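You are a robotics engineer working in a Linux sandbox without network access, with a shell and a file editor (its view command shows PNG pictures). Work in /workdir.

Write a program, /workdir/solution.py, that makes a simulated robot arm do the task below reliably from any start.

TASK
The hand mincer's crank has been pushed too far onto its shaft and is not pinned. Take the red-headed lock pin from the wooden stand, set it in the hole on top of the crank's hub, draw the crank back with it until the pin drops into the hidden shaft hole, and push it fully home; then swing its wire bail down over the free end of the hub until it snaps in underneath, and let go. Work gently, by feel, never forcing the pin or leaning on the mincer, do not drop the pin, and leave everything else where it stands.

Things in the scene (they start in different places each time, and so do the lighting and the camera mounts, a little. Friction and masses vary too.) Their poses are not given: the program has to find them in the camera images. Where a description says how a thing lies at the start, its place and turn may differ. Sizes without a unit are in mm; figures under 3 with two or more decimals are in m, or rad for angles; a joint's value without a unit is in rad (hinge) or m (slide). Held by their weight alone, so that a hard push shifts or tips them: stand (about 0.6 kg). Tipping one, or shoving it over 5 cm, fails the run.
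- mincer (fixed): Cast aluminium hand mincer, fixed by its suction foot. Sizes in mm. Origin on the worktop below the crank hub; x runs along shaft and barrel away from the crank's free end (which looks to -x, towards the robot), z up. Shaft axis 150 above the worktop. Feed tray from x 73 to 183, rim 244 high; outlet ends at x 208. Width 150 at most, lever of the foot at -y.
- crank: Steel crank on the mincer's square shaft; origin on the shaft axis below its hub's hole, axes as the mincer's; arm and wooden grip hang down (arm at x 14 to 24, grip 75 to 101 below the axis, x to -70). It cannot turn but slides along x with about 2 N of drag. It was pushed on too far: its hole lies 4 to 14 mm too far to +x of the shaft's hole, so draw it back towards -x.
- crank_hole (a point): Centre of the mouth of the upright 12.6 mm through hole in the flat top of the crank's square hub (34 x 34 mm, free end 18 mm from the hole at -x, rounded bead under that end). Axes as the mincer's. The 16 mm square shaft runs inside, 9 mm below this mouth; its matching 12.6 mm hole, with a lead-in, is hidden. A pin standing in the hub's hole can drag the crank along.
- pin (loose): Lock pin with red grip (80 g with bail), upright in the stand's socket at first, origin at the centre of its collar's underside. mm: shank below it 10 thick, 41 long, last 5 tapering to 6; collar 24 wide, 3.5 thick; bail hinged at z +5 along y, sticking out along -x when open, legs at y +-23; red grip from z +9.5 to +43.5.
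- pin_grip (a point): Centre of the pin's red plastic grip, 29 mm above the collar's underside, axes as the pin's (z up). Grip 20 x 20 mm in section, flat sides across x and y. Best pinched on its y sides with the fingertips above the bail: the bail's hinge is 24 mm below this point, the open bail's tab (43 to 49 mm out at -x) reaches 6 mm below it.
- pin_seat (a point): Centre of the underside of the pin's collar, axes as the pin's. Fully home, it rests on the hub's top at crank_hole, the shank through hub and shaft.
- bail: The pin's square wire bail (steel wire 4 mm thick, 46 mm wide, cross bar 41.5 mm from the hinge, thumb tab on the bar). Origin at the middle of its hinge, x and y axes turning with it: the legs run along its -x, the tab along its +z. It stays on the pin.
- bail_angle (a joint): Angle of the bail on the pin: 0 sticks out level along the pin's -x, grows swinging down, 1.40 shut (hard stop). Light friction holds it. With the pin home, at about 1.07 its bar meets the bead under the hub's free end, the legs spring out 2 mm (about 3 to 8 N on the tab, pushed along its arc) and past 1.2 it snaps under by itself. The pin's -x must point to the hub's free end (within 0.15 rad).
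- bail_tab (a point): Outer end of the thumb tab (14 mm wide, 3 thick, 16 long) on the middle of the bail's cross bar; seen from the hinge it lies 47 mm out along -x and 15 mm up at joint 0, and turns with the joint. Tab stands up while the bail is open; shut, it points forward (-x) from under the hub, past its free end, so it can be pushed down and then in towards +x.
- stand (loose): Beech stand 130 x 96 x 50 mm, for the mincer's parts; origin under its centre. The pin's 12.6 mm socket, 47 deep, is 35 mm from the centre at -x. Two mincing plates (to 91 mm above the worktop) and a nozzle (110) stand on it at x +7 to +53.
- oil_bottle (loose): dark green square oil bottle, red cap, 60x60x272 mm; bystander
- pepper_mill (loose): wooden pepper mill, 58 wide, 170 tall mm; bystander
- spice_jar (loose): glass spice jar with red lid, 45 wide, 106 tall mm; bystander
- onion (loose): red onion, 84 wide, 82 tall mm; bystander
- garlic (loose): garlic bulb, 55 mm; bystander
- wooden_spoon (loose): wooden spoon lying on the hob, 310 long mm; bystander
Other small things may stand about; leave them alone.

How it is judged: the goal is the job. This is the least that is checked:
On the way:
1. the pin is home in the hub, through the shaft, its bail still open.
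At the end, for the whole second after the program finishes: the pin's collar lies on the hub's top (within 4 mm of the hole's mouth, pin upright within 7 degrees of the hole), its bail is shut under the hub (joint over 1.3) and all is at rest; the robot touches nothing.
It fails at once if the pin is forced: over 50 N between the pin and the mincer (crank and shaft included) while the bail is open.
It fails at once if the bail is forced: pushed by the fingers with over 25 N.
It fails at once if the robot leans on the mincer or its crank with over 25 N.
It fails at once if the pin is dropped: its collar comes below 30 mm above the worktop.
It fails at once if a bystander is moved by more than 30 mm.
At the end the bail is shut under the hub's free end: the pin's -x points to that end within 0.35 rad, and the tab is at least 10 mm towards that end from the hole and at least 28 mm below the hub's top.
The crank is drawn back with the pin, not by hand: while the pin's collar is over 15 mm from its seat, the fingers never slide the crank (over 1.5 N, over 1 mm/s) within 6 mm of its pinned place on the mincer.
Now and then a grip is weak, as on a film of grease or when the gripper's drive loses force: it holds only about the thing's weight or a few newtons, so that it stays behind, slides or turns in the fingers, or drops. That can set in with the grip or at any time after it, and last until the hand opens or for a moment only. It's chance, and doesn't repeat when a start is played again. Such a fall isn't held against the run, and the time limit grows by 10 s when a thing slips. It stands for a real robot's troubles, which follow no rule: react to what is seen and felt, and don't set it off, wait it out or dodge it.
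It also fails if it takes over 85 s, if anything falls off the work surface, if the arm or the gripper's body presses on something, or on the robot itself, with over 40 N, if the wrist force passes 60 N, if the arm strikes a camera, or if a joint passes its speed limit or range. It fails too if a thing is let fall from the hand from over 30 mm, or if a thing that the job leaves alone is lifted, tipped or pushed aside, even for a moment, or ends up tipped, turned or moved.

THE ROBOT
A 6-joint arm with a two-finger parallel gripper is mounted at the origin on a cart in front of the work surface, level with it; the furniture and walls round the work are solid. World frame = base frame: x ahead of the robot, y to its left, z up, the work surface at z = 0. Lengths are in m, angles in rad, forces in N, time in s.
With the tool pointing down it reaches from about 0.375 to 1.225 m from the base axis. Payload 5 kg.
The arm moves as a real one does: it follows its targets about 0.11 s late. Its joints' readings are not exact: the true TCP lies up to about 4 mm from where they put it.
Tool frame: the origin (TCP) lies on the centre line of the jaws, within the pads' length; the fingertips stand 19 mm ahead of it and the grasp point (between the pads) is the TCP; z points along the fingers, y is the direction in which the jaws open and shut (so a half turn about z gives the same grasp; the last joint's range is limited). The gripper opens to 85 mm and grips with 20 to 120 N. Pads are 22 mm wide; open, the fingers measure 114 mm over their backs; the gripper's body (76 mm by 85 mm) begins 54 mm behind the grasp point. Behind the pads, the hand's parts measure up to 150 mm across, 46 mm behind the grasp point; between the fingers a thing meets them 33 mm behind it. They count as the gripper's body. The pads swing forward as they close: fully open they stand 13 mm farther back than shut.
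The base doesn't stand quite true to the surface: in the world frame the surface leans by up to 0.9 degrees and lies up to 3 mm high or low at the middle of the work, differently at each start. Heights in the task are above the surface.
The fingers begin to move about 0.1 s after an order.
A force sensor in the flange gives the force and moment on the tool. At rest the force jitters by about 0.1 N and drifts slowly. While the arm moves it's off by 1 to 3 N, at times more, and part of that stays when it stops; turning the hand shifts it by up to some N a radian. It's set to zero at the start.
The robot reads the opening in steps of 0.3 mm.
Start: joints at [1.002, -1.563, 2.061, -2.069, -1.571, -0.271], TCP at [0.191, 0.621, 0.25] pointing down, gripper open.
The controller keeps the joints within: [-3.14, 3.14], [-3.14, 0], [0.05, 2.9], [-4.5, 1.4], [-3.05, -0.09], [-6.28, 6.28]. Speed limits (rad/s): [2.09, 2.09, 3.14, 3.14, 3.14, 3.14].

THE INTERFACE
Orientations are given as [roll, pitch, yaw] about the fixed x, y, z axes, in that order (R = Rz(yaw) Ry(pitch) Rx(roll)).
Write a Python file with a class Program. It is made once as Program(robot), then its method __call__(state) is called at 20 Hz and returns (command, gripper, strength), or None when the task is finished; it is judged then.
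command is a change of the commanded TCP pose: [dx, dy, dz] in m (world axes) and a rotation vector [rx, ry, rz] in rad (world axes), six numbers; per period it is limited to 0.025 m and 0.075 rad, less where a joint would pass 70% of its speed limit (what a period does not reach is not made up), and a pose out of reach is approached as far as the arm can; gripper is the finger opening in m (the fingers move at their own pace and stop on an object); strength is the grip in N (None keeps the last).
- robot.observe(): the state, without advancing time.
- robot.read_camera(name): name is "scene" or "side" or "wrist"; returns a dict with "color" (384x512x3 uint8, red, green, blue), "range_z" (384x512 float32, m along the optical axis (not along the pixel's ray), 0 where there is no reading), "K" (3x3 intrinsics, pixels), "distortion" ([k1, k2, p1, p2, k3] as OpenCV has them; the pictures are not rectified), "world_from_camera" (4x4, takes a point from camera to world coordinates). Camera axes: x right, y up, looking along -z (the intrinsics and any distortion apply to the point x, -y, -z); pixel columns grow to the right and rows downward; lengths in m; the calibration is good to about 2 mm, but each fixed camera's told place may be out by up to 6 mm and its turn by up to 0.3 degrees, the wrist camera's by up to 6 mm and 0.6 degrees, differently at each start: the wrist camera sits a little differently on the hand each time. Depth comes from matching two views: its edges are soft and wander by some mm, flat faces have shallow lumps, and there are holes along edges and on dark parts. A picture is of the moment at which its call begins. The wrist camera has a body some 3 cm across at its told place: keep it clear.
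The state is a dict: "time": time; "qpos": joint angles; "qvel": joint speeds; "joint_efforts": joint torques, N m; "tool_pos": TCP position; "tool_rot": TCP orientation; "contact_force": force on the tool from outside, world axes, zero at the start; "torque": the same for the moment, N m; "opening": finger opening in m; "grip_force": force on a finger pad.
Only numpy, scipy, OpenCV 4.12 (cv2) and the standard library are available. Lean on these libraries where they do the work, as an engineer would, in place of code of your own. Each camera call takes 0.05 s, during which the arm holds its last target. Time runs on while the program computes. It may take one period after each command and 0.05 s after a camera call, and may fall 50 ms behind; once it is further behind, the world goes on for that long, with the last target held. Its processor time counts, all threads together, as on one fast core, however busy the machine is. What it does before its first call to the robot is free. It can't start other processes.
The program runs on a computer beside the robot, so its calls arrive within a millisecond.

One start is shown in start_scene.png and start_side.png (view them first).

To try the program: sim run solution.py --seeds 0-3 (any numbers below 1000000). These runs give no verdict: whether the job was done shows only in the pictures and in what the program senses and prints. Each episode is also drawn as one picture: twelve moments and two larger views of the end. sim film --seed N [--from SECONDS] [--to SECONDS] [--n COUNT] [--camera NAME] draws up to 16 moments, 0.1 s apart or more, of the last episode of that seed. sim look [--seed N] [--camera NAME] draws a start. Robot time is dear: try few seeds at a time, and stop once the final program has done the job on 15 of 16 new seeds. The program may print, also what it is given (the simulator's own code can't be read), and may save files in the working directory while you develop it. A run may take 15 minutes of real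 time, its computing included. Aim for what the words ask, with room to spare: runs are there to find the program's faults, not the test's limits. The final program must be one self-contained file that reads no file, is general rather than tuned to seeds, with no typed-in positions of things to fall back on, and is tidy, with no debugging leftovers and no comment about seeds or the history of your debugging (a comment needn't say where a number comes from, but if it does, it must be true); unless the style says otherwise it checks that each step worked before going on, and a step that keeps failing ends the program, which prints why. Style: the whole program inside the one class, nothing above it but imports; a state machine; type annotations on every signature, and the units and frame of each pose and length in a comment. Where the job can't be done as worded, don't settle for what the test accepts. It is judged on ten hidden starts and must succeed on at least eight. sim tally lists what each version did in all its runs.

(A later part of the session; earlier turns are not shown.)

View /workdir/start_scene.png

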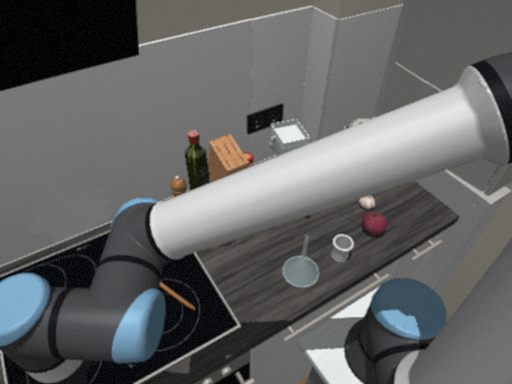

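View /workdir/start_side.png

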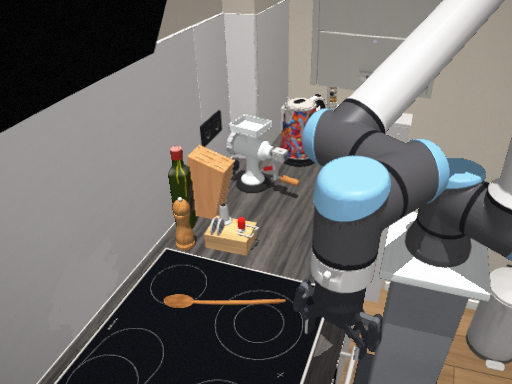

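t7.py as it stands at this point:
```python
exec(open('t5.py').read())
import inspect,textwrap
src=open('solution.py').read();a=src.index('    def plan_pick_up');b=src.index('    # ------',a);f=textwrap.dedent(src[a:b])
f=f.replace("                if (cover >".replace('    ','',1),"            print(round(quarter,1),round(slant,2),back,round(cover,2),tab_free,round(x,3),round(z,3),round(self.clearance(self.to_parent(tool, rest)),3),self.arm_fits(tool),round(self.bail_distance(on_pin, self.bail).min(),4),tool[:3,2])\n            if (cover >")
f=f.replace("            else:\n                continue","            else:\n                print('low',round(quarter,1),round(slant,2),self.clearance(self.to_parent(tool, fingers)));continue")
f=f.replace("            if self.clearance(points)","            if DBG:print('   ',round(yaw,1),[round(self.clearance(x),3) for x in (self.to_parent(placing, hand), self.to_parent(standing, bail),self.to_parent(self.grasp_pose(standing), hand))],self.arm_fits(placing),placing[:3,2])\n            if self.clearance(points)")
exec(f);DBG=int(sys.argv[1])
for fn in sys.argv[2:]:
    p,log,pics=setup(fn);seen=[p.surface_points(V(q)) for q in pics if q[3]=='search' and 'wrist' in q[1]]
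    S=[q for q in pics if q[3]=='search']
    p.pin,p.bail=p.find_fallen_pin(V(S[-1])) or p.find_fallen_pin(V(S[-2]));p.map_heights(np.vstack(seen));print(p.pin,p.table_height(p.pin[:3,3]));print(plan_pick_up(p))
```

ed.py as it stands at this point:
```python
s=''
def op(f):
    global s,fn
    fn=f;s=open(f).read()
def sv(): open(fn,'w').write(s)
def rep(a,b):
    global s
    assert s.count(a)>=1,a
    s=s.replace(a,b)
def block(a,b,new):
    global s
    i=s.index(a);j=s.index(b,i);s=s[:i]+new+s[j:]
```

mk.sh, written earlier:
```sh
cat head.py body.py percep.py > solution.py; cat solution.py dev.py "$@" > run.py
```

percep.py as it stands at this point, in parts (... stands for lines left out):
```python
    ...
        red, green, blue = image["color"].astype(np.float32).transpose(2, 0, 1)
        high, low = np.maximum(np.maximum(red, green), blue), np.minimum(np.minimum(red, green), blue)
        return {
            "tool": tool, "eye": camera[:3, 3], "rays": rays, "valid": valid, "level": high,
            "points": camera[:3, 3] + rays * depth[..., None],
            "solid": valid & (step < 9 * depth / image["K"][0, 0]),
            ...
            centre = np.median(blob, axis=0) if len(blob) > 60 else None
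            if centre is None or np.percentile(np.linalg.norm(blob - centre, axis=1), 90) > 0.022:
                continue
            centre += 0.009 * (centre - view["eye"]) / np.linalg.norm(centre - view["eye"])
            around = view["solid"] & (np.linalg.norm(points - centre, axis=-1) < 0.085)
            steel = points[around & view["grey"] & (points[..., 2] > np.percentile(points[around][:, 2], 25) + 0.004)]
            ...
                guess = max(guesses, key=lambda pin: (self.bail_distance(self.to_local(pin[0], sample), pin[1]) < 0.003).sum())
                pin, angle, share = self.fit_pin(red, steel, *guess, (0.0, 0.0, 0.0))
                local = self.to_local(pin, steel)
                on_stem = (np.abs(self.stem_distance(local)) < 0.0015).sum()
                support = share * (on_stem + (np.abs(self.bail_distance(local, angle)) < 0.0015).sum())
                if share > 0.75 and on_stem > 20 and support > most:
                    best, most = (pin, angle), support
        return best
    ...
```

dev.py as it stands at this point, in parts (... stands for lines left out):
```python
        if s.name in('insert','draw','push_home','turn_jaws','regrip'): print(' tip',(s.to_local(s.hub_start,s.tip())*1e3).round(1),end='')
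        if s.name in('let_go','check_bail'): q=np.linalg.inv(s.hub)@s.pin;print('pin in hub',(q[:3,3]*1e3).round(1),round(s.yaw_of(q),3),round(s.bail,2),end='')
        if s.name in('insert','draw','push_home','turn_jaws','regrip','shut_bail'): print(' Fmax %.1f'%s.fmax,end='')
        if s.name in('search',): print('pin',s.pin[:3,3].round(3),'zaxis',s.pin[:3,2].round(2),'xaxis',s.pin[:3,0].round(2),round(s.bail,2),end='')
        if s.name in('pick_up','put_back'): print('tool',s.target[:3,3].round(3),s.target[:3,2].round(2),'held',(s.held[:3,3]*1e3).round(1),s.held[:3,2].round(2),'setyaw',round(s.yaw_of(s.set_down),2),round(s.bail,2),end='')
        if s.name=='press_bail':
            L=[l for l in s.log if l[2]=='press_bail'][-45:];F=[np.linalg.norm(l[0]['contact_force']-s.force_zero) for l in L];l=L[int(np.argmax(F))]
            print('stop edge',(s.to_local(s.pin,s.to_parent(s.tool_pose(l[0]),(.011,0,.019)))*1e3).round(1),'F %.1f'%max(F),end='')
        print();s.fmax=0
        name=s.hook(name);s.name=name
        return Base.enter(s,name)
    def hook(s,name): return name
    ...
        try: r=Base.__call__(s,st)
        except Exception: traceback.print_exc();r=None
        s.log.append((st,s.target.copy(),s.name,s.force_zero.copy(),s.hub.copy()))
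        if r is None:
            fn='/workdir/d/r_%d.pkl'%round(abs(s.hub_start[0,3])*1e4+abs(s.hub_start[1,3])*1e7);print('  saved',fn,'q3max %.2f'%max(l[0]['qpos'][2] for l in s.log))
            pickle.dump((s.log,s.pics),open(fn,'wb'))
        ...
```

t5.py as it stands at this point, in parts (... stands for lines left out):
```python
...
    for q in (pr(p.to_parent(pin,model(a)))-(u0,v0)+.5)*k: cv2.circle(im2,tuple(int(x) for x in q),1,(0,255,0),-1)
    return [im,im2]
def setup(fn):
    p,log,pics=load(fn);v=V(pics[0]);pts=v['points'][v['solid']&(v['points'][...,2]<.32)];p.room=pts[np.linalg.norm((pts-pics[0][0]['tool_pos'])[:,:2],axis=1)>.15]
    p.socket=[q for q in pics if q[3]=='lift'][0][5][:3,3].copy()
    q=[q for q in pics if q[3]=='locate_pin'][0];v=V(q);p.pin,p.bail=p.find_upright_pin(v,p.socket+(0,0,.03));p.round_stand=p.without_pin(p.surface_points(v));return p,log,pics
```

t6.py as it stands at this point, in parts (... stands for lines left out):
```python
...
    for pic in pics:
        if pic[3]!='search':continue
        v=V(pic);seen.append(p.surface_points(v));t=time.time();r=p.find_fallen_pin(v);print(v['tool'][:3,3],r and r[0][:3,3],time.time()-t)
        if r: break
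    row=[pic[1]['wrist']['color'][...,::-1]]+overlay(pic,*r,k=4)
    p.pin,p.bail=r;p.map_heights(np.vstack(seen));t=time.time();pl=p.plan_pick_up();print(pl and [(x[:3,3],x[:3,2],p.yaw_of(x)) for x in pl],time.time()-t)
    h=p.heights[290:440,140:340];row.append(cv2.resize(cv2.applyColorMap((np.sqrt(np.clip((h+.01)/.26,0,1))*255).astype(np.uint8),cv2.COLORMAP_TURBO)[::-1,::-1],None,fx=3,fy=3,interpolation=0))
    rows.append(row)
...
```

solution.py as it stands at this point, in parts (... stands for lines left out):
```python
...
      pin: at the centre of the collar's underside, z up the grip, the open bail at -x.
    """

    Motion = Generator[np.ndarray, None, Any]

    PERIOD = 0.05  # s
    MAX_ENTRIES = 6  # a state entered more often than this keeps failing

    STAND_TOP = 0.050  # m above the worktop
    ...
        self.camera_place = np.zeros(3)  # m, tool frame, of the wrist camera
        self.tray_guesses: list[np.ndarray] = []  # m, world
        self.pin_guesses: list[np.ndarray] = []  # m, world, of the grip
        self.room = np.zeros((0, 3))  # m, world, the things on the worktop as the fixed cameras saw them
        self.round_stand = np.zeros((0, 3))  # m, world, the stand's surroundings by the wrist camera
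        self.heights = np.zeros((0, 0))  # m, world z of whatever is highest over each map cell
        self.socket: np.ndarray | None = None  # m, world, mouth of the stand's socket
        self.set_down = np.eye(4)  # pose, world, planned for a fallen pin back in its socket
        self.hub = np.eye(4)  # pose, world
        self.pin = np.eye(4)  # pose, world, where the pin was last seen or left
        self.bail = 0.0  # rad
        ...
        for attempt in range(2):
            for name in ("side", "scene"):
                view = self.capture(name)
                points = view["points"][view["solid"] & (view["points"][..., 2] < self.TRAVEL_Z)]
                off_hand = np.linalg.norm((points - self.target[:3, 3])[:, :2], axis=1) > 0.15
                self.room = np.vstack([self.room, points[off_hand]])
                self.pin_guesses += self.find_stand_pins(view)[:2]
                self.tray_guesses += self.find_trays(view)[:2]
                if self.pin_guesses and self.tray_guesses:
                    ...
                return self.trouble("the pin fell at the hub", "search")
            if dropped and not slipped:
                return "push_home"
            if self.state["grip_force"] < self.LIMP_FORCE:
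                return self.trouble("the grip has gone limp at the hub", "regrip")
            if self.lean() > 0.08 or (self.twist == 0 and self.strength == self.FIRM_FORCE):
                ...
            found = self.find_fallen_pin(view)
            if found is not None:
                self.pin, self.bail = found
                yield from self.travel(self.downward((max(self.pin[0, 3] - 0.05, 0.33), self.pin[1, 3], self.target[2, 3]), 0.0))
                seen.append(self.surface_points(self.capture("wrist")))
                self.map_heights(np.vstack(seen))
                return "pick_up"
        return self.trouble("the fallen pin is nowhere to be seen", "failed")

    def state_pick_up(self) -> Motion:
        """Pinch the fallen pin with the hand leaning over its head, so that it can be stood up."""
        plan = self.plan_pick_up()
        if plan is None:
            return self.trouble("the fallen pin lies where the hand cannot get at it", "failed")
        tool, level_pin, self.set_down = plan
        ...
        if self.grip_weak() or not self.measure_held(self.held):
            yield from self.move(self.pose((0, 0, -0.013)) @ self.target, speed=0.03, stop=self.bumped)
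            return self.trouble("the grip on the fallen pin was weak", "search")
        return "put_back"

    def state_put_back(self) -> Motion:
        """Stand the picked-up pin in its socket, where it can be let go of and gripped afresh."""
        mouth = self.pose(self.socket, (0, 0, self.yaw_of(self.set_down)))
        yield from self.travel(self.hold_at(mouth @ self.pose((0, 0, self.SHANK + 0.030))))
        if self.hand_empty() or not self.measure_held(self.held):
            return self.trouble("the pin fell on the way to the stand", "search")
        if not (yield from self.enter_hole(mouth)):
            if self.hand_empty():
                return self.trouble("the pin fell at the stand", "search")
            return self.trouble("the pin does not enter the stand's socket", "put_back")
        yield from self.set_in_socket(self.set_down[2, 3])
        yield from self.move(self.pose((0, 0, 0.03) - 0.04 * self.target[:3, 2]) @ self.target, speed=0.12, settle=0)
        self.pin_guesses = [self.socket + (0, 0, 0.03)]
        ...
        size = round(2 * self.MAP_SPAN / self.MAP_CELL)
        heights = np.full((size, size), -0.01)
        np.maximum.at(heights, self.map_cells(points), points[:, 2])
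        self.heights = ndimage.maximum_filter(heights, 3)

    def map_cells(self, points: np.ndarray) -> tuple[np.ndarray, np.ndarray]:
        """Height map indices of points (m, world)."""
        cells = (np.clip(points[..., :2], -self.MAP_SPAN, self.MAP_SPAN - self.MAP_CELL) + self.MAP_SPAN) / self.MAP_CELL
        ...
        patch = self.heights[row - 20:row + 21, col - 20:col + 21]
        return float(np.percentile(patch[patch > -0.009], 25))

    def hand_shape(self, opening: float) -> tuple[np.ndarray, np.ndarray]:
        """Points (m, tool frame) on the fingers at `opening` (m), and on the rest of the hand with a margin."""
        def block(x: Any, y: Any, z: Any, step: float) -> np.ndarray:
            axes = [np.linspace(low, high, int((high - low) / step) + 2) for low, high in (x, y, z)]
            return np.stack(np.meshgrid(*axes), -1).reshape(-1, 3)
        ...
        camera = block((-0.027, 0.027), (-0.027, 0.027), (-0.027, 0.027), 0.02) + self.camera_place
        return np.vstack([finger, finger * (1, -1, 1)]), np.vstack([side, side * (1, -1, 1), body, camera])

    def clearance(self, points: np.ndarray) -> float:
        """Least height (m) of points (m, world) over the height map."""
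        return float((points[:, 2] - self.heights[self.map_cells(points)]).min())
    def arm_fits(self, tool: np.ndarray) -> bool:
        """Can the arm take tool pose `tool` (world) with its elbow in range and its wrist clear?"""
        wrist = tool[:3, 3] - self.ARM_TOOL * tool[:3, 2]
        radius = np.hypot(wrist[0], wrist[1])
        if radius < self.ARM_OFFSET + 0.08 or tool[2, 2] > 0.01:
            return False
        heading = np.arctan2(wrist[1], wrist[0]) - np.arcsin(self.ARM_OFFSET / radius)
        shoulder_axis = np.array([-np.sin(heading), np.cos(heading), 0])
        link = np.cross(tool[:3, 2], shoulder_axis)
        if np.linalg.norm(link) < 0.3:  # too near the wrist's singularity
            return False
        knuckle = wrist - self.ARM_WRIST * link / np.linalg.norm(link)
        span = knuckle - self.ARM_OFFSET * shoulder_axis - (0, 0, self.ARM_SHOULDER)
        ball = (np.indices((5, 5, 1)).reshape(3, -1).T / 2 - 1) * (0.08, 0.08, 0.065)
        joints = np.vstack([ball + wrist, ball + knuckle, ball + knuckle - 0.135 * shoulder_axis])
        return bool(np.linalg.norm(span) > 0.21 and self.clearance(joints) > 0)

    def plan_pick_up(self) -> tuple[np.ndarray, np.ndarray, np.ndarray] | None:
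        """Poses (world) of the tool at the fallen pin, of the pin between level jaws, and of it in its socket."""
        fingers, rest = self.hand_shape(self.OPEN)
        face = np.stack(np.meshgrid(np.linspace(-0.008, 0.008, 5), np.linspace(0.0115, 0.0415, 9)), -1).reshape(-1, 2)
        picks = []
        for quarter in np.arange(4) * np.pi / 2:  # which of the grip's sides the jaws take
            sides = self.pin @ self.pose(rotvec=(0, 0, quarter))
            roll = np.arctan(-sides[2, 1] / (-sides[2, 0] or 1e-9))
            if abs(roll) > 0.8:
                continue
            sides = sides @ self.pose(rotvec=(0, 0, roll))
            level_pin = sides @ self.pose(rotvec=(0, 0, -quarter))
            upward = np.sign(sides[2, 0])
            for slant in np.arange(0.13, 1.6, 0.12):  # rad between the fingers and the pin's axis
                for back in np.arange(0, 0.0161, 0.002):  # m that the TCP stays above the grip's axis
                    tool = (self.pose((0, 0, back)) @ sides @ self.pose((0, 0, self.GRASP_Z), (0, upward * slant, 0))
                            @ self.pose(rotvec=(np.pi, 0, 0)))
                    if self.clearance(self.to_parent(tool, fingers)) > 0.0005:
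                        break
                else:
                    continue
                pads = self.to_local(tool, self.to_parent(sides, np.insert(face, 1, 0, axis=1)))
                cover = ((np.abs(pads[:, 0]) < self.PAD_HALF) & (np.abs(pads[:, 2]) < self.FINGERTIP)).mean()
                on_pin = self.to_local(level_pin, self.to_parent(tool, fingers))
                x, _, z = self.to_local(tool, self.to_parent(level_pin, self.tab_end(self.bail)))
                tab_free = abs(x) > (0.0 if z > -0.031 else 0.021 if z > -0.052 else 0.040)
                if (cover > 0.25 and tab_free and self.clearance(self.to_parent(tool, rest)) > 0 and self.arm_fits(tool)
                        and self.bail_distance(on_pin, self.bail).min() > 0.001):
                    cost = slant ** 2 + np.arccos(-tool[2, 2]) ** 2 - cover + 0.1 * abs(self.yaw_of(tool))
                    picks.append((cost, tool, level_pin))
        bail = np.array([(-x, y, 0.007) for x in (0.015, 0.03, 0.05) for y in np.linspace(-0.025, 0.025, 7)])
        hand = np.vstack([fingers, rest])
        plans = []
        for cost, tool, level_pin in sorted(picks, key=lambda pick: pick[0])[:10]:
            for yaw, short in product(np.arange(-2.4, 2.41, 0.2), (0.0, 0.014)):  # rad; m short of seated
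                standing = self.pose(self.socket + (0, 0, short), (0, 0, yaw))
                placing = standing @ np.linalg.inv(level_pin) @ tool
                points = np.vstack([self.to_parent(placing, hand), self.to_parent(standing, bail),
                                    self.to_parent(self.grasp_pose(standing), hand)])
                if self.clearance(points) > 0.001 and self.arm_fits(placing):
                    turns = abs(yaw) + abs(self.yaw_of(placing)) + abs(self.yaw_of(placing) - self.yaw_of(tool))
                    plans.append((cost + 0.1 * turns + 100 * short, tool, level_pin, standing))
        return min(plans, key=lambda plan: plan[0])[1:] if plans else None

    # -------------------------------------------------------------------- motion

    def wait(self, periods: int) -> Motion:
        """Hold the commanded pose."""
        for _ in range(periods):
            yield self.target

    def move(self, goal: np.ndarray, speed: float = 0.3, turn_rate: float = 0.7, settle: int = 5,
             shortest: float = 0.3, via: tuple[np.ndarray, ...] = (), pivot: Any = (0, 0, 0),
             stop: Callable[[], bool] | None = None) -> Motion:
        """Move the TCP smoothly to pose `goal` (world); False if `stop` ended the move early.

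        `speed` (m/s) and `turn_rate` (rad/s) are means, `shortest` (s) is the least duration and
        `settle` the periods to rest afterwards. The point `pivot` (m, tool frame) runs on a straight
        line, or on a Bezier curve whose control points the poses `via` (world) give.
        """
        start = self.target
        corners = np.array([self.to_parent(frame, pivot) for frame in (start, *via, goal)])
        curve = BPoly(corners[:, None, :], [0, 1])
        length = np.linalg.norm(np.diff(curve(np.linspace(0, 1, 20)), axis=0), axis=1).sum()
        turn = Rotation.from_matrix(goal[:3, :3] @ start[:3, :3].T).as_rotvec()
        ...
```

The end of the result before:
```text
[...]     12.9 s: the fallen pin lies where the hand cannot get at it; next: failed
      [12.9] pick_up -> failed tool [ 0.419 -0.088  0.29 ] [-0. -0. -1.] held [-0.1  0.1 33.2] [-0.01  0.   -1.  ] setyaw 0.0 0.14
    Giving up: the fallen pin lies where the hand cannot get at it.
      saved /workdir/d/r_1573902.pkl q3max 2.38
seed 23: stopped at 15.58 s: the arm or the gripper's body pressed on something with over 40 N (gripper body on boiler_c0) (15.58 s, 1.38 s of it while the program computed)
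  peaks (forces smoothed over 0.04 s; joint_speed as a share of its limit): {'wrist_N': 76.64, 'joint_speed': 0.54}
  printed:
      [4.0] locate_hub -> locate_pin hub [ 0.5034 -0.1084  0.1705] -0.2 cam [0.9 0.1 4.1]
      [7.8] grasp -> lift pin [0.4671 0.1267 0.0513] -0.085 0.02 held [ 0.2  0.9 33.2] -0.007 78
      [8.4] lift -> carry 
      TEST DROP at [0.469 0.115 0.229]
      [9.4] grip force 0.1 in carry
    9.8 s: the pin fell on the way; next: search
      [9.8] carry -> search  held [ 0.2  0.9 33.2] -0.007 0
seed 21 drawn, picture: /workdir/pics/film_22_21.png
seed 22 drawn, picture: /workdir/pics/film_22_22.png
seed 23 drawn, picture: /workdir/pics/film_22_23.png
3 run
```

```bash
cd /workdir; python3 -c "
import cv2,numpy as np
cv2.imwrite('m.png',np.hstack([cv2.resize(cv2.imread(f'pics/film_22_{i}.png'),None,fx=.55,fy=.55,interpolation=cv2.INTER_AREA) for i in (21,22,23)]))"; OMP_NUM_THREADS=1 python3 t6.py d/r_1573902.pkl;  OMP_NUM_THREADS=1 python3 t7.py 0 d/r_1573902.pkl; sim film --seed 23 --from 9.2 --to 15.5 --n 12 --camera wrist
```

View /workdir/m.png

View /workdir/m3.png

```text
[ 0.4266 -0.069   0.2901] [ 0.4691 -0.0885  0.0247] 0.8228437900543213
None 0.04479265213012695
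[[-0.6858 -0.218  -0.6943  0.4676]
 [-0.7248  0.2906  0.6247 -0.0867]
 [ 0.0656  0.9317 -0.3573  0.0235]
 [ 0.      0.      0.      1.    ]] 0.00042545042162334124
1.6 0.13 0.006 0.73 True -0.003 0.02 -0.215 False 0.0104 [ 0.7229 -0.6504  0.2332]
1.6 0.25 0.004 0.82 True 0.001 0.021 -0.129 False 0.0138 [ 0.7385 -0.6644  0.1151]
1.6 0.37 0.002 0.82 True 0.006 0.02 -0.102 False 0.0159 [ 0.7434 -0.6688 -0.0046]
1.6 0.49 0.004 0.78 True 0.006 0.02 -0.082 False 0.0156 [ 0.7377 -0.6636 -0.1243]
1.6 0.61 0.006 0.78 True 0.007 0.019 -0.139 False 0.0155 [ 0.7213 -0.6489 -0.2422]
1.6 0.73 0.008 0.73 True 0.007 0.019 -0.119 False 0.0154 [ 0.6946 -0.6249 -0.3566]
1.6 0.85 0.01 0.64 True 0.008 0.019 -0.087 False 0.0154 [ 0.6578 -0.5918 -0.4659]
1.6 0.97 0.01 0.64 True 0.01 0.018 -0.051 False 0.0156 [ 0.6116 -0.5503 -0.5684]
1.6 1.09 0.012 0.58 True 0.01 0.018 -0.046 False 0.0158 [ 0.5566 -0.5008 -0.6628]
1.6 1.21 0.012 0.58 True 0.013 0.017 -0.028 False 0.0162 [ 0.4937 -0.4441 -0.7477]
1.6 1.33 0.012 0.58 True 0.014 0.015 0.028 False 0.0157 [ 0.4236 -0.3811 -0.8218]
1.6 1.45 0.012 0.58 True 0.016 0.013 0.035 False 0.0151 [ 0.3474 -0.3125 -0.8841]
1.6 1.57 0.012 0.53 True 0.018 0.011 0.038 True 0.0136 [ 0.2662 -0.2395 -0.9337]
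4.7 0.13 0.006 0.73 True 0.003 0.02 -0.215 False 0.0104 [ 0.7229 -0.6504  0.2332]
4.7 0.25 0.004 0.82 True -0.001 0.021 -0.172 False 0.0138 [ 0.7385 -0.6644  0.1151]
4.7 0.37 0.002 0.82 True -0.006 0.02 -0.268 False 0.0159 [ 0.7434 -0.6688 -0.0046]
4.7 0.49 0.004 0.78 True -0.006 0.02 -0.246 False 0.0156 [ 0.7377 -0.6636 -0.1243]
4.7 0.61 0.006 0.78 True -0.007 0.019 -0.229 False 0.0155 [ 0.7213 -0.6489 -0.2422]
4.7 0.73 0.008 0.73 True -0.007 0.019 -0.207 False 0.0154 [ 0.6946 -0.6249 -0.3566]
4.7 0.85 0.01 0.64 True -0.008 0.019 -0.194 False 0.0154 [ 0.6578 -0.5918 -0.4659]
4.7 0.97 0.01 0.64 True -0.01 0.018 -0.175 False 0.0156 [ 0.6116 -0.5503 -0.5684]
4.7 1.09 0.012 0.58 True -0.01 0.018 -0.154 False 0.0158 [ 0.5566 -0.5008 -0.6628]
4.7 1.21 0.012 0.58 True -0.013 0.017 -0.135 False 0.0162 [ 0.4937 -0.4441 -0.7477]
4.7 1.33 0.012 0.58 True -0.014 0.015 -0.116 False 0.0157 [ 0.4236 -0.3811 -0.8218]
4.7 1.45 0.012 0.58 True -0.016 0.013 -0.081 False 0.0151 [ 0.3474 -0.3125 -0.8841]
4.7 1.57 0.012 0.53 True -0.018 0.011 -0.046 True 0.0136 [ 0.2662 -0.2395 -0.9337]
None
picture: /workdir/pics/part_2_23.png
```

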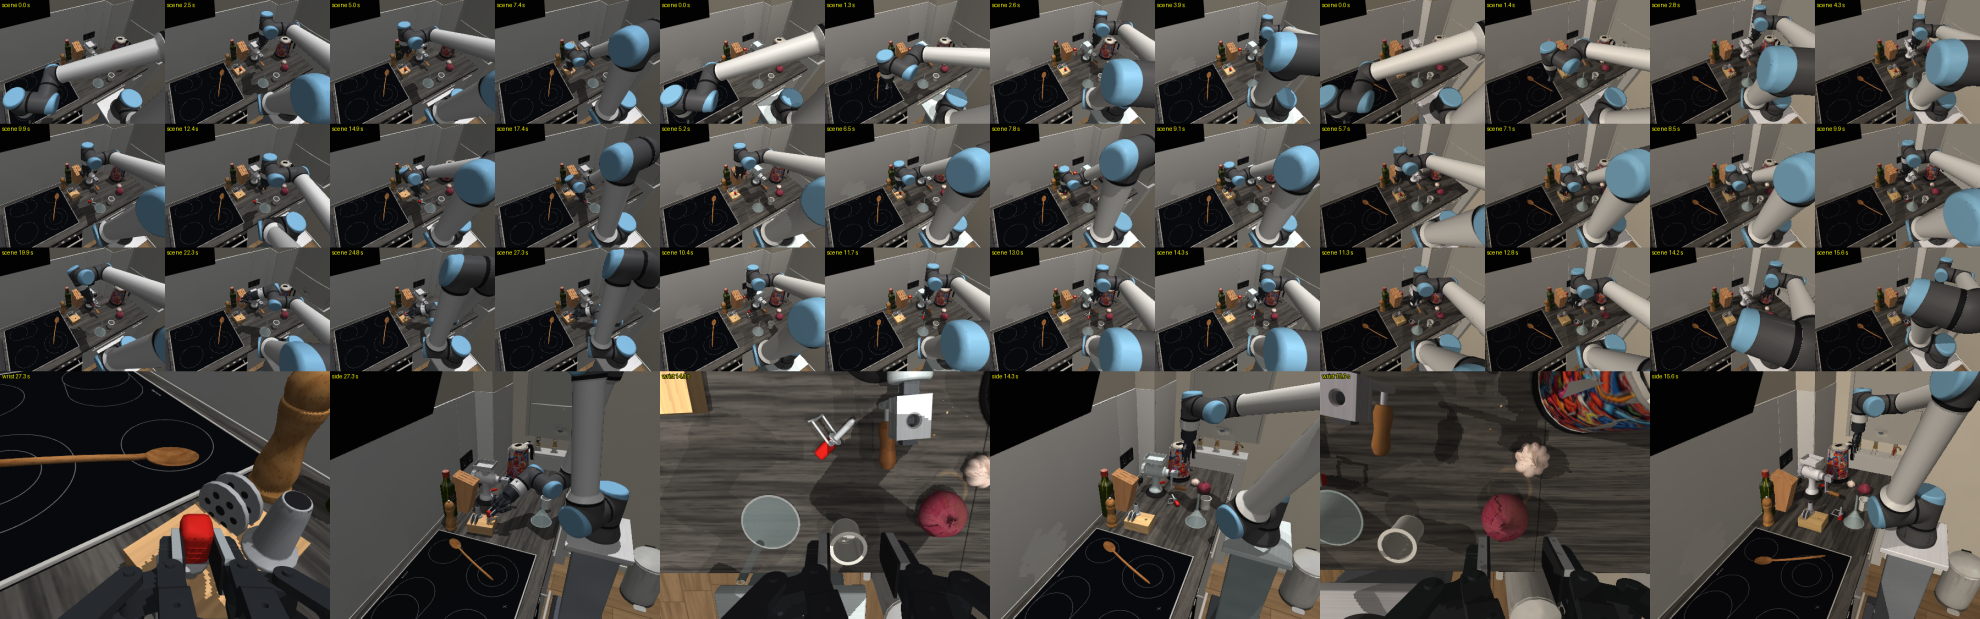

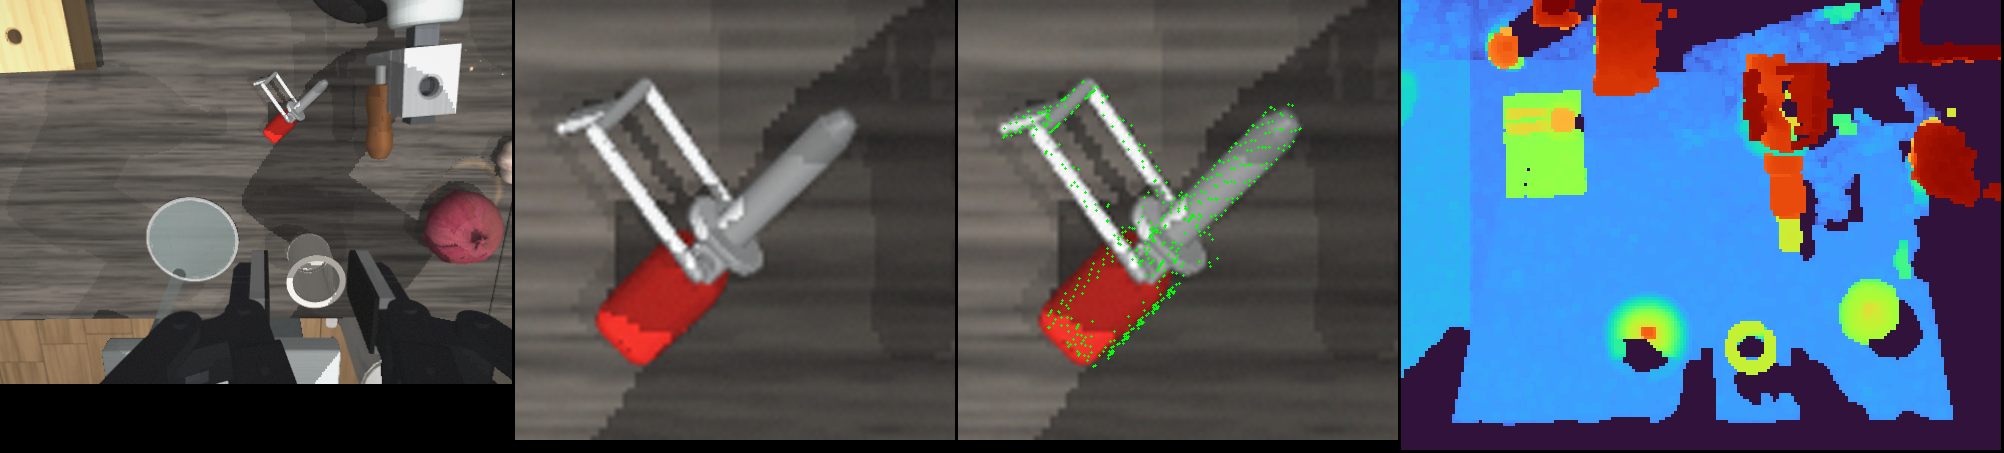

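```bash
cd /workdir; python3 - <<'E'
from ed import *
op('body.py')
block('''                points = view["points"][view["solid"] & (view["points"][..., 2] < self.TRAVEL_Z)]''','''                self.pin_guesses +=''','''                points = view["points"][view["solid"] & (view["points"][..., 2] < 0.7)]
                hand = self.target[:2, 3]
                on_arm = np.clip(points[:, :2] @ hand / (hand @ hand), 0, 1)[:, None] * hand
                self.room = np.vstack([self.room, points[np.linalg.norm(points[:, :2] - on_arm, axis=1) > 0.24]])
''')
rep("the things on the worktop as the fixed","the surroundings as the fixed")
rep('''        self.socket: np''','''        self.heights_wide = np.zeros((0, 0))  # m, the same within the radius of a wrist joint
        self.socket: np''')
rep('''        self.set_down = np.eye(4)  # pose, world, planned for a fallen pin back in its socket
''','''        self.set_down = np.eye(4)  # pose, world, where a picked-up pin is to go
''')
block("                yield from self.travel(self.downward((max(self.pin[0, 3] - 0.05","                return \"pick_up\"",'''                self.map_heights(np.vstack(seen))
                above = self.downward((max(self.pin[0, 3] - 0.05, 0.36), self.pin[1, 3], self.target[2, 3]), 0.0)
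                if self.arm_fits(above) and np.linalg.norm((above - self.target)[:3, 3]) > 0.03:
                    yield from self.travel(above)
                    self.map_heights(np.vstack([*seen, self.surface_points(self.capture("wrist"))]))
''')
rep('''        plan = self.plan_pick_up()
''','''        grasps = self.plan_grasps(self.pin)
        plan, then = self.plan_standing(grasps), "put_back"
        if plan is None:
            plan, then = self.plan_shift(grasps), "shift"
''')
rep('''        return "put_back"

''','''        return then

    def state_shift(self) -> Motion:
        """Lay the pin down again where the hand has room to lean over its head."""
        goal = self.set_down @ np.linalg.inv(self.pin) @ self.pose((0, 0, -0.015)) @ self.target
        yield from self.travel(self.pose((0, 0, 0.012)) @ goal)
        if self.hand_empty():
            return self.trouble("the pin fell while it was shifted", "search")
        yield from self.move(self.pose((0, 0, -0.004)) @ goal, speed=0.008, settle=0, stop=lambda: self.bumped(3))
        yield from self.release()
        yield from self.move(self.pose((0, 0, 0.06)) @ self.target, speed=0.12)
        found = self.find_fallen_pin(self.capture("wrist"))
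        if found is None:
            return self.trouble("the pin is not where it was laid down", "search")
        self.pin, self.bail = found
        return "pick_up"

''')
rep('''        self.heights = ndimage.maximum_filter(heights, 3)
''','''        self.heights = ndimage.maximum_filter(heights, 3)
        self.heights_wide = cv2.dilate(heights, cv2.getStructuringElement(cv2.MORPH_ELLIPSE, (45, 45)))
''')
block("        def block(x: Any","    def clearance(",'''        def block(x: Any, y: Any, z: Any) -> np.ndarray:
            axes = [np.linspace(low, high, int((high - low) / 0.011) + 2) for low, high in (x, y, z)]
            return np.stack(np.meshgrid(*axes), -1).reshape(-1, 3)

        inner = self.OPEN / 2
        finger = np.vstack([block((-0.011, 0.011), (inner, inner + 0.008), (-0.019, self.FINGERTIP)),
                            block((-0.007, 0.007), (inner + 0.008, inner + 0.014), (-0.019, 0.015))])
        links = np.vstack([block((-0.014, 0.014), (inner, inner + 0.024), (-0.036, -0.022)),
                           block((-0.020, 0.020), (0, 0.045), (-0.06, -0.040)),
                           block((-0.014, 0.014), (0.045, 0.067), (-0.09, -0.048))])
        body = block((-0.040, 0.040), (-0.044, 0.044), (-0.22, -0.054))
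        camera = block(*[(-0.027, 0.027)] * 3) + self.camera_place
        return np.vstack([finger, finger * (1, -1, 1)]), np.vstack([links, links * (1, -1, 1), body, camera])

''')
rep('''    def hand_shape(self, opening: float) -> tuple[np.ndarray, np.ndarray]:
        """Points (m, tool frame) on the fingers at `opening` (m), and on the rest of the hand with a margin."""''','''    def hand_shape(self) -> tuple[np.ndarray, np.ndarray]:
        """Points (m, tool frame) that fill the opened fingers, and the rest of the hand."""''')
block("        radius = np.hypot(wrist","    # -------------------------------------------------------------------- motion",'''        radius = np.hypot(wrist[0], wrist[1])
        if radius < self.ARM_OFFSET + 0.08 or tool[2, 2] > -0.4:
            return False
        heading = np.arctan2(wrist[1], wrist[0]) - np.arcsin(self.ARM_OFFSET / radius)
        shoulder_axis = np.array([-np.sin(heading), np.cos(heading), 0])
        link = np.cross(tool[:3, 2], shoulder_axis)
        knuckle = wrist - self.ARM_WRIST * link / np.linalg.norm(link)
        span = knuckle - self.ARM_OFFSET * shoulder_axis - (0, 0, self.ARM_SHOULDER)
        joints = np.array([wrist, knuckle, knuckle - 0.07 * shoulder_axis, knuckle - 0.14 * shoulder_axis])
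        return bool(np.linalg.norm(span) > 0.21 and (joints[:, 2] - self.heights_wide[self.map_cells(joints)]).min() > 0.08)

    def plan_grasps(self, pin: np.ndarray) -> list[Grasp]:
        """The free grasps of a pin lying at pose `pin` (world), best first."""
        fingers, rest = self.hand_shape()
        face = np.array(list(product(np.linspace(-0.008, 0.008, 5), [0], np.linspace(0.0115, 0.0415, 9))))
        grasps = []
        for quarter in np.arange(4) * np.pi / 2:  # which of the grip's sides the jaws take
            sides = pin @ self.pose(rotvec=(0, 0, quarter))
            if abs(sides[2, 1]) > abs(sides[2, 0]):
                continue
            sides = sides @ self.pose(rotvec=(0, 0, np.arctan(sides[2, 1] / sides[2, 0])))
            level_pin = sides @ self.pose(rotvec=(0, 0, -quarter))
            for slant in np.arange(0.25, 2.0, 0.12):  # rad between the fingers and the pin's axis
                tool = (sides @ self.pose((0, 0, self.GRASP_Z), (0, np.sign(sides[2, 0]) * slant, 0))
                        @ self.pose(rotvec=(np.pi, 0, 0)))
                tool[2, 3] += max(0.001 - self.clearance(self.to_parent(tool, fingers)), 0.0)
                pads = self.to_local(tool, self.to_parent(sides, face))
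                cover = ((np.abs(pads[:, 0]) < self.PAD_HALF) & (np.abs(pads[:, 2]) < self.FINGERTIP)).mean()
                x, _, z = self.to_local(tool, self.to_parent(level_pin, self.tab_end(self.bail)))
                tab_free = abs(x) >= (0.0 if z > -0.031 else 0.021 if z > -0.052 else 0.040)
                on_pin = self.to_local(level_pin, self.to_parent(tool, fingers))
                if (cover > 0.3 and tab_free and self.bail_distance(on_pin, self.bail).min() > 0.001
                        and self.arm_fits(tool) and self.clearance(self.to_parent(tool, rest)) > 0):
                    cost = slant ** 2 + np.arccos(-tool[2, 2]) ** 2 - cover + 0.15 * abs(self.yaw_of(tool))
                    grasps.append((float(cost), tool, level_pin))
        return sorted(grasps, key=lambda grasp: grasp[0])

    def plan_standing(self, grasps: list[Grasp]) -> Plan | None:
        """The best way to take one of `grasps` and stand the pin in its socket."""
        hand = np.vstack(self.hand_shape())
        bail = np.array(list(product((-0.015, -0.03, -0.04, -0.05), np.linspace(-0.025, 0.025, 7), [0.007])))
        plans = []
        for yaw in np.arange(-2.4, 2.41, 0.2):
            standing = self.pose(self.socket, (0, 0, yaw))
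            if self.clearance(np.vstack([self.to_parent(standing, bail), self.to_parent(self.grasp_pose(standing), hand)])) < 0:
                continue
            for cost, tool, level_pin in grasps[:8]:
                placing = standing @ np.linalg.inv(level_pin) @ tool
                if self.arm_fits(placing) and self.clearance(self.to_parent(placing, hand)) > 0.002:
                    turns = abs(yaw) + abs(self.yaw_of(placing)) + abs(self.yaw_of(placing) - self.yaw_of(tool))
                    plans.append((cost + 0.15 * turns, (tool, level_pin, standing)))
        return min(plans, key=lambda plan: plan[0])[1] if plans else None

    def plan_shift(self, grasps: list[Grasp]) -> Plan | None:
        """A way to take one of `grasps` and lay the pin on free worktop from where it can be stood up."""
        if not grasps:
            return None
        _, tool, level_pin = max(grasps, key=lambda grasp: -grasp[1][2, 2] - 0.05 * abs(self.yaw_of(grasp[1])))
        rest = self.hand_shape()[1]
        middle = (self.socket + self.hub[:3, 3]) / 2
        spots = [middle + (x, y, 0) for x, y in product(np.arange(-0.12, 0.07, 0.02), np.arange(-0.08, 0.09, 0.02))]
        table = self.table_height(middle)
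        room = ndimage.distance_transform_edt(self.heights < table + 0.008) * self.MAP_CELL
        spot = max(spots, key=lambda place: room[self.map_cells(place)])
        if room[self.map_cells(spot)] < 0.06:
            return None
        spot[2] = self.table_height(spot) + self.pin[2, 3] - min(self.table_height(self.pin[:3, 3]), self.pin[2, 3])
        for turn in sorted(np.arange(-3.0, 3.1, 0.4), key=lambda angle: abs(angle)):
            carry = self.pose(spot, (0, 0, turn)) @ self.pose(-self.pin[:3, 3])
            if (self.arm_fits(carry @ tool) and self.clearance(self.to_parent(carry @ tool, rest)) > 0
                    and all(self.plan_standing(self.plan_grasps(carry @ self.pose(self.pin[:3, 3], (0, 0, slip))
                                                                @ self.pose(-self.pin[:3, 3]) @ level_pin))
                            for slip in (-0.1, 0.1))):
                return tool, level_pin, carry @ self.pin
        return None

''')
rep('''    Motion = Generator[np.ndarray, None, Any]
''','''    Motion = Generator[np.ndarray, None, Any]
    Grasp = tuple[float, np.ndarray, np.ndarray]  # cost; poses (world) of the tool and of the pin between level jaws
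    Plan = tuple[np.ndarray, np.ndarray, np.ndarray]  # those two poses, and the pin's pose (world) when set down
''')
rep("self.set_in_socket(self.set_down[2, 3])","self.set_in_socket(self.socket[2])")
rep('''        mouth = self.pose(self.socket, (0, 0, self.yaw_of(self.set_down)))
        yield from self.travel(self.hold_at(mouth @''','''        yield from self.travel(self.hold_at(self.set_down @''')
rep("self.enter_hole(mouth)","self.enter_hole(self.set_down)")
rep('''if self.state["grip_force"] < self.LIMP_FORCE:''','''if self.state["grip_force"] < self.LIMP_FORCE and self.entries.get("regrip", 0) < 2:''')
sv()
op('percep.py')
rep('''                if share > 0.75 and on_stem > 20 and support > most:''','''                if share > 0.75 and on_stem > 20 and support > most and (gap < 0.0025).sum() > 0.7 * (gap < 0.012).sum():''')
rep('''                on_stem = (np.abs(self.stem_distance(local)) < 0.0015).sum()
                support = share * (on_stem + (np.abs(self.bail_distance(local, angle)) < 0.0015).sum())
''','''                stem = np.abs(self.stem_distance(local))
                gap = np.minimum(stem, np.abs(self.bail_distance(local, angle)))
                on_stem, support = (stem < 0.0015).sum(), share * (gap < 0.0015).sum()
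''')
rep('''            centre += 0.009''','''            if len(blob) * (np.linalg.norm(centre - view["eye"]) / view["focal"]) ** 2 < 2.5e-4:  # m^2
                continue
            centre += 0.009''')
rep('''"level": high,''','''"level": high, "focal": image["K"][0, 0],''')
sv()
op('dev.py')
rep("        name=s.hook(name)","        if name in('pick_up','put_back','shift','search'): s.dump()\n        name=s.hook(name)")
block("        if r is None:","        return r","        if r is None: print('  saved',s.dump(),'q3max %.2f'%max(l[0]['qpos'][2] for l in s.log))\n")
rep("    def hook(","""    def dump(s):
        fn='/workdir/d/r_%d.pkl'%round(abs(s.hub_start[0,3])*1e4+abs(s.hub_start[1,3])*1e7);pickle.dump((s.log,s.pics),open(fn,'wb'));return fn
    def hook(""")
rep("('search',)","('search','shift')")
sv()
op('t5.py')
block("pts=v['points']","\n    p.socket","pts=v['points'][v['solid']&(v['points'][...,2]<.7)];hand=pics[0][0]['tool_pos'][:2];oa=np.clip(pts[:,:2]@hand/(hand@hand),0,1)[:,None]*hand;p.room=pts[np.linalg.norm(pts[:,:2]-oa,axis=1)>.24]")
sv()
op('t6.py')
rep("pl=p.plan_pick_up();","g=p.plan_grasps(p.pin);pl=p.plan_standing(g);print(len(g),'direct' if pl else 'shift');pl=pl or p.plan_shift(g);")
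rep("        if r: break\n","        if r: found=r,pic\n    r,pic=found\n")
sv()
E
sh mk.sh exp3.py; OMP_NUM_THREADS=1 python3 t6.py d/r_1573902.pkl d/r_1665398.pkl d/r_1231942.pkl
```

View /workdir/m3.png

```text
[ 0.4266 -0.069   0.2901] [ 0.467  -0.0862  0.0235] 0.9528818130493164
[ 0.4192 -0.0884  0.29  ] [ 0.4676 -0.0867  0.0235] 0.9123420715332031
4 shift
None 0.6612625122070312
[ 0.4982 -0.1652  0.29  ] [ 0.4148 -0.0901  0.0163] 1.3304626941680908
2 shift
[(array([ 0.404 , -0.1212,  0.0275]), array([ 0.0096,  0.0275, -0.9996]), 1.2350731626038307), (array([ 0.4148, -0.0901,  0.0163]), array([-0.3293, -0.9438, -0.0283]), 1.2350731626038258), (array([ 0.4755, -0.0134,  0.0164]), array([-0.5103, -0.8596, -0.0283]), -0.354037439722278)] 0.18143463134765625
[ 0.5195 -0.123   0.29  ] None 0.7162637710571289
[0.5103 0.1496 0.29  ] None 0.0029098987579345703
[ 0.4693 -0.1226  0.29  ] None 0.7147049903869629
[ 0.5994 -0.123   0.2899] [ 0.3602 -0.2287  0.0068] 4.459200620651245
0 shift
None 0.016227245330810547
```

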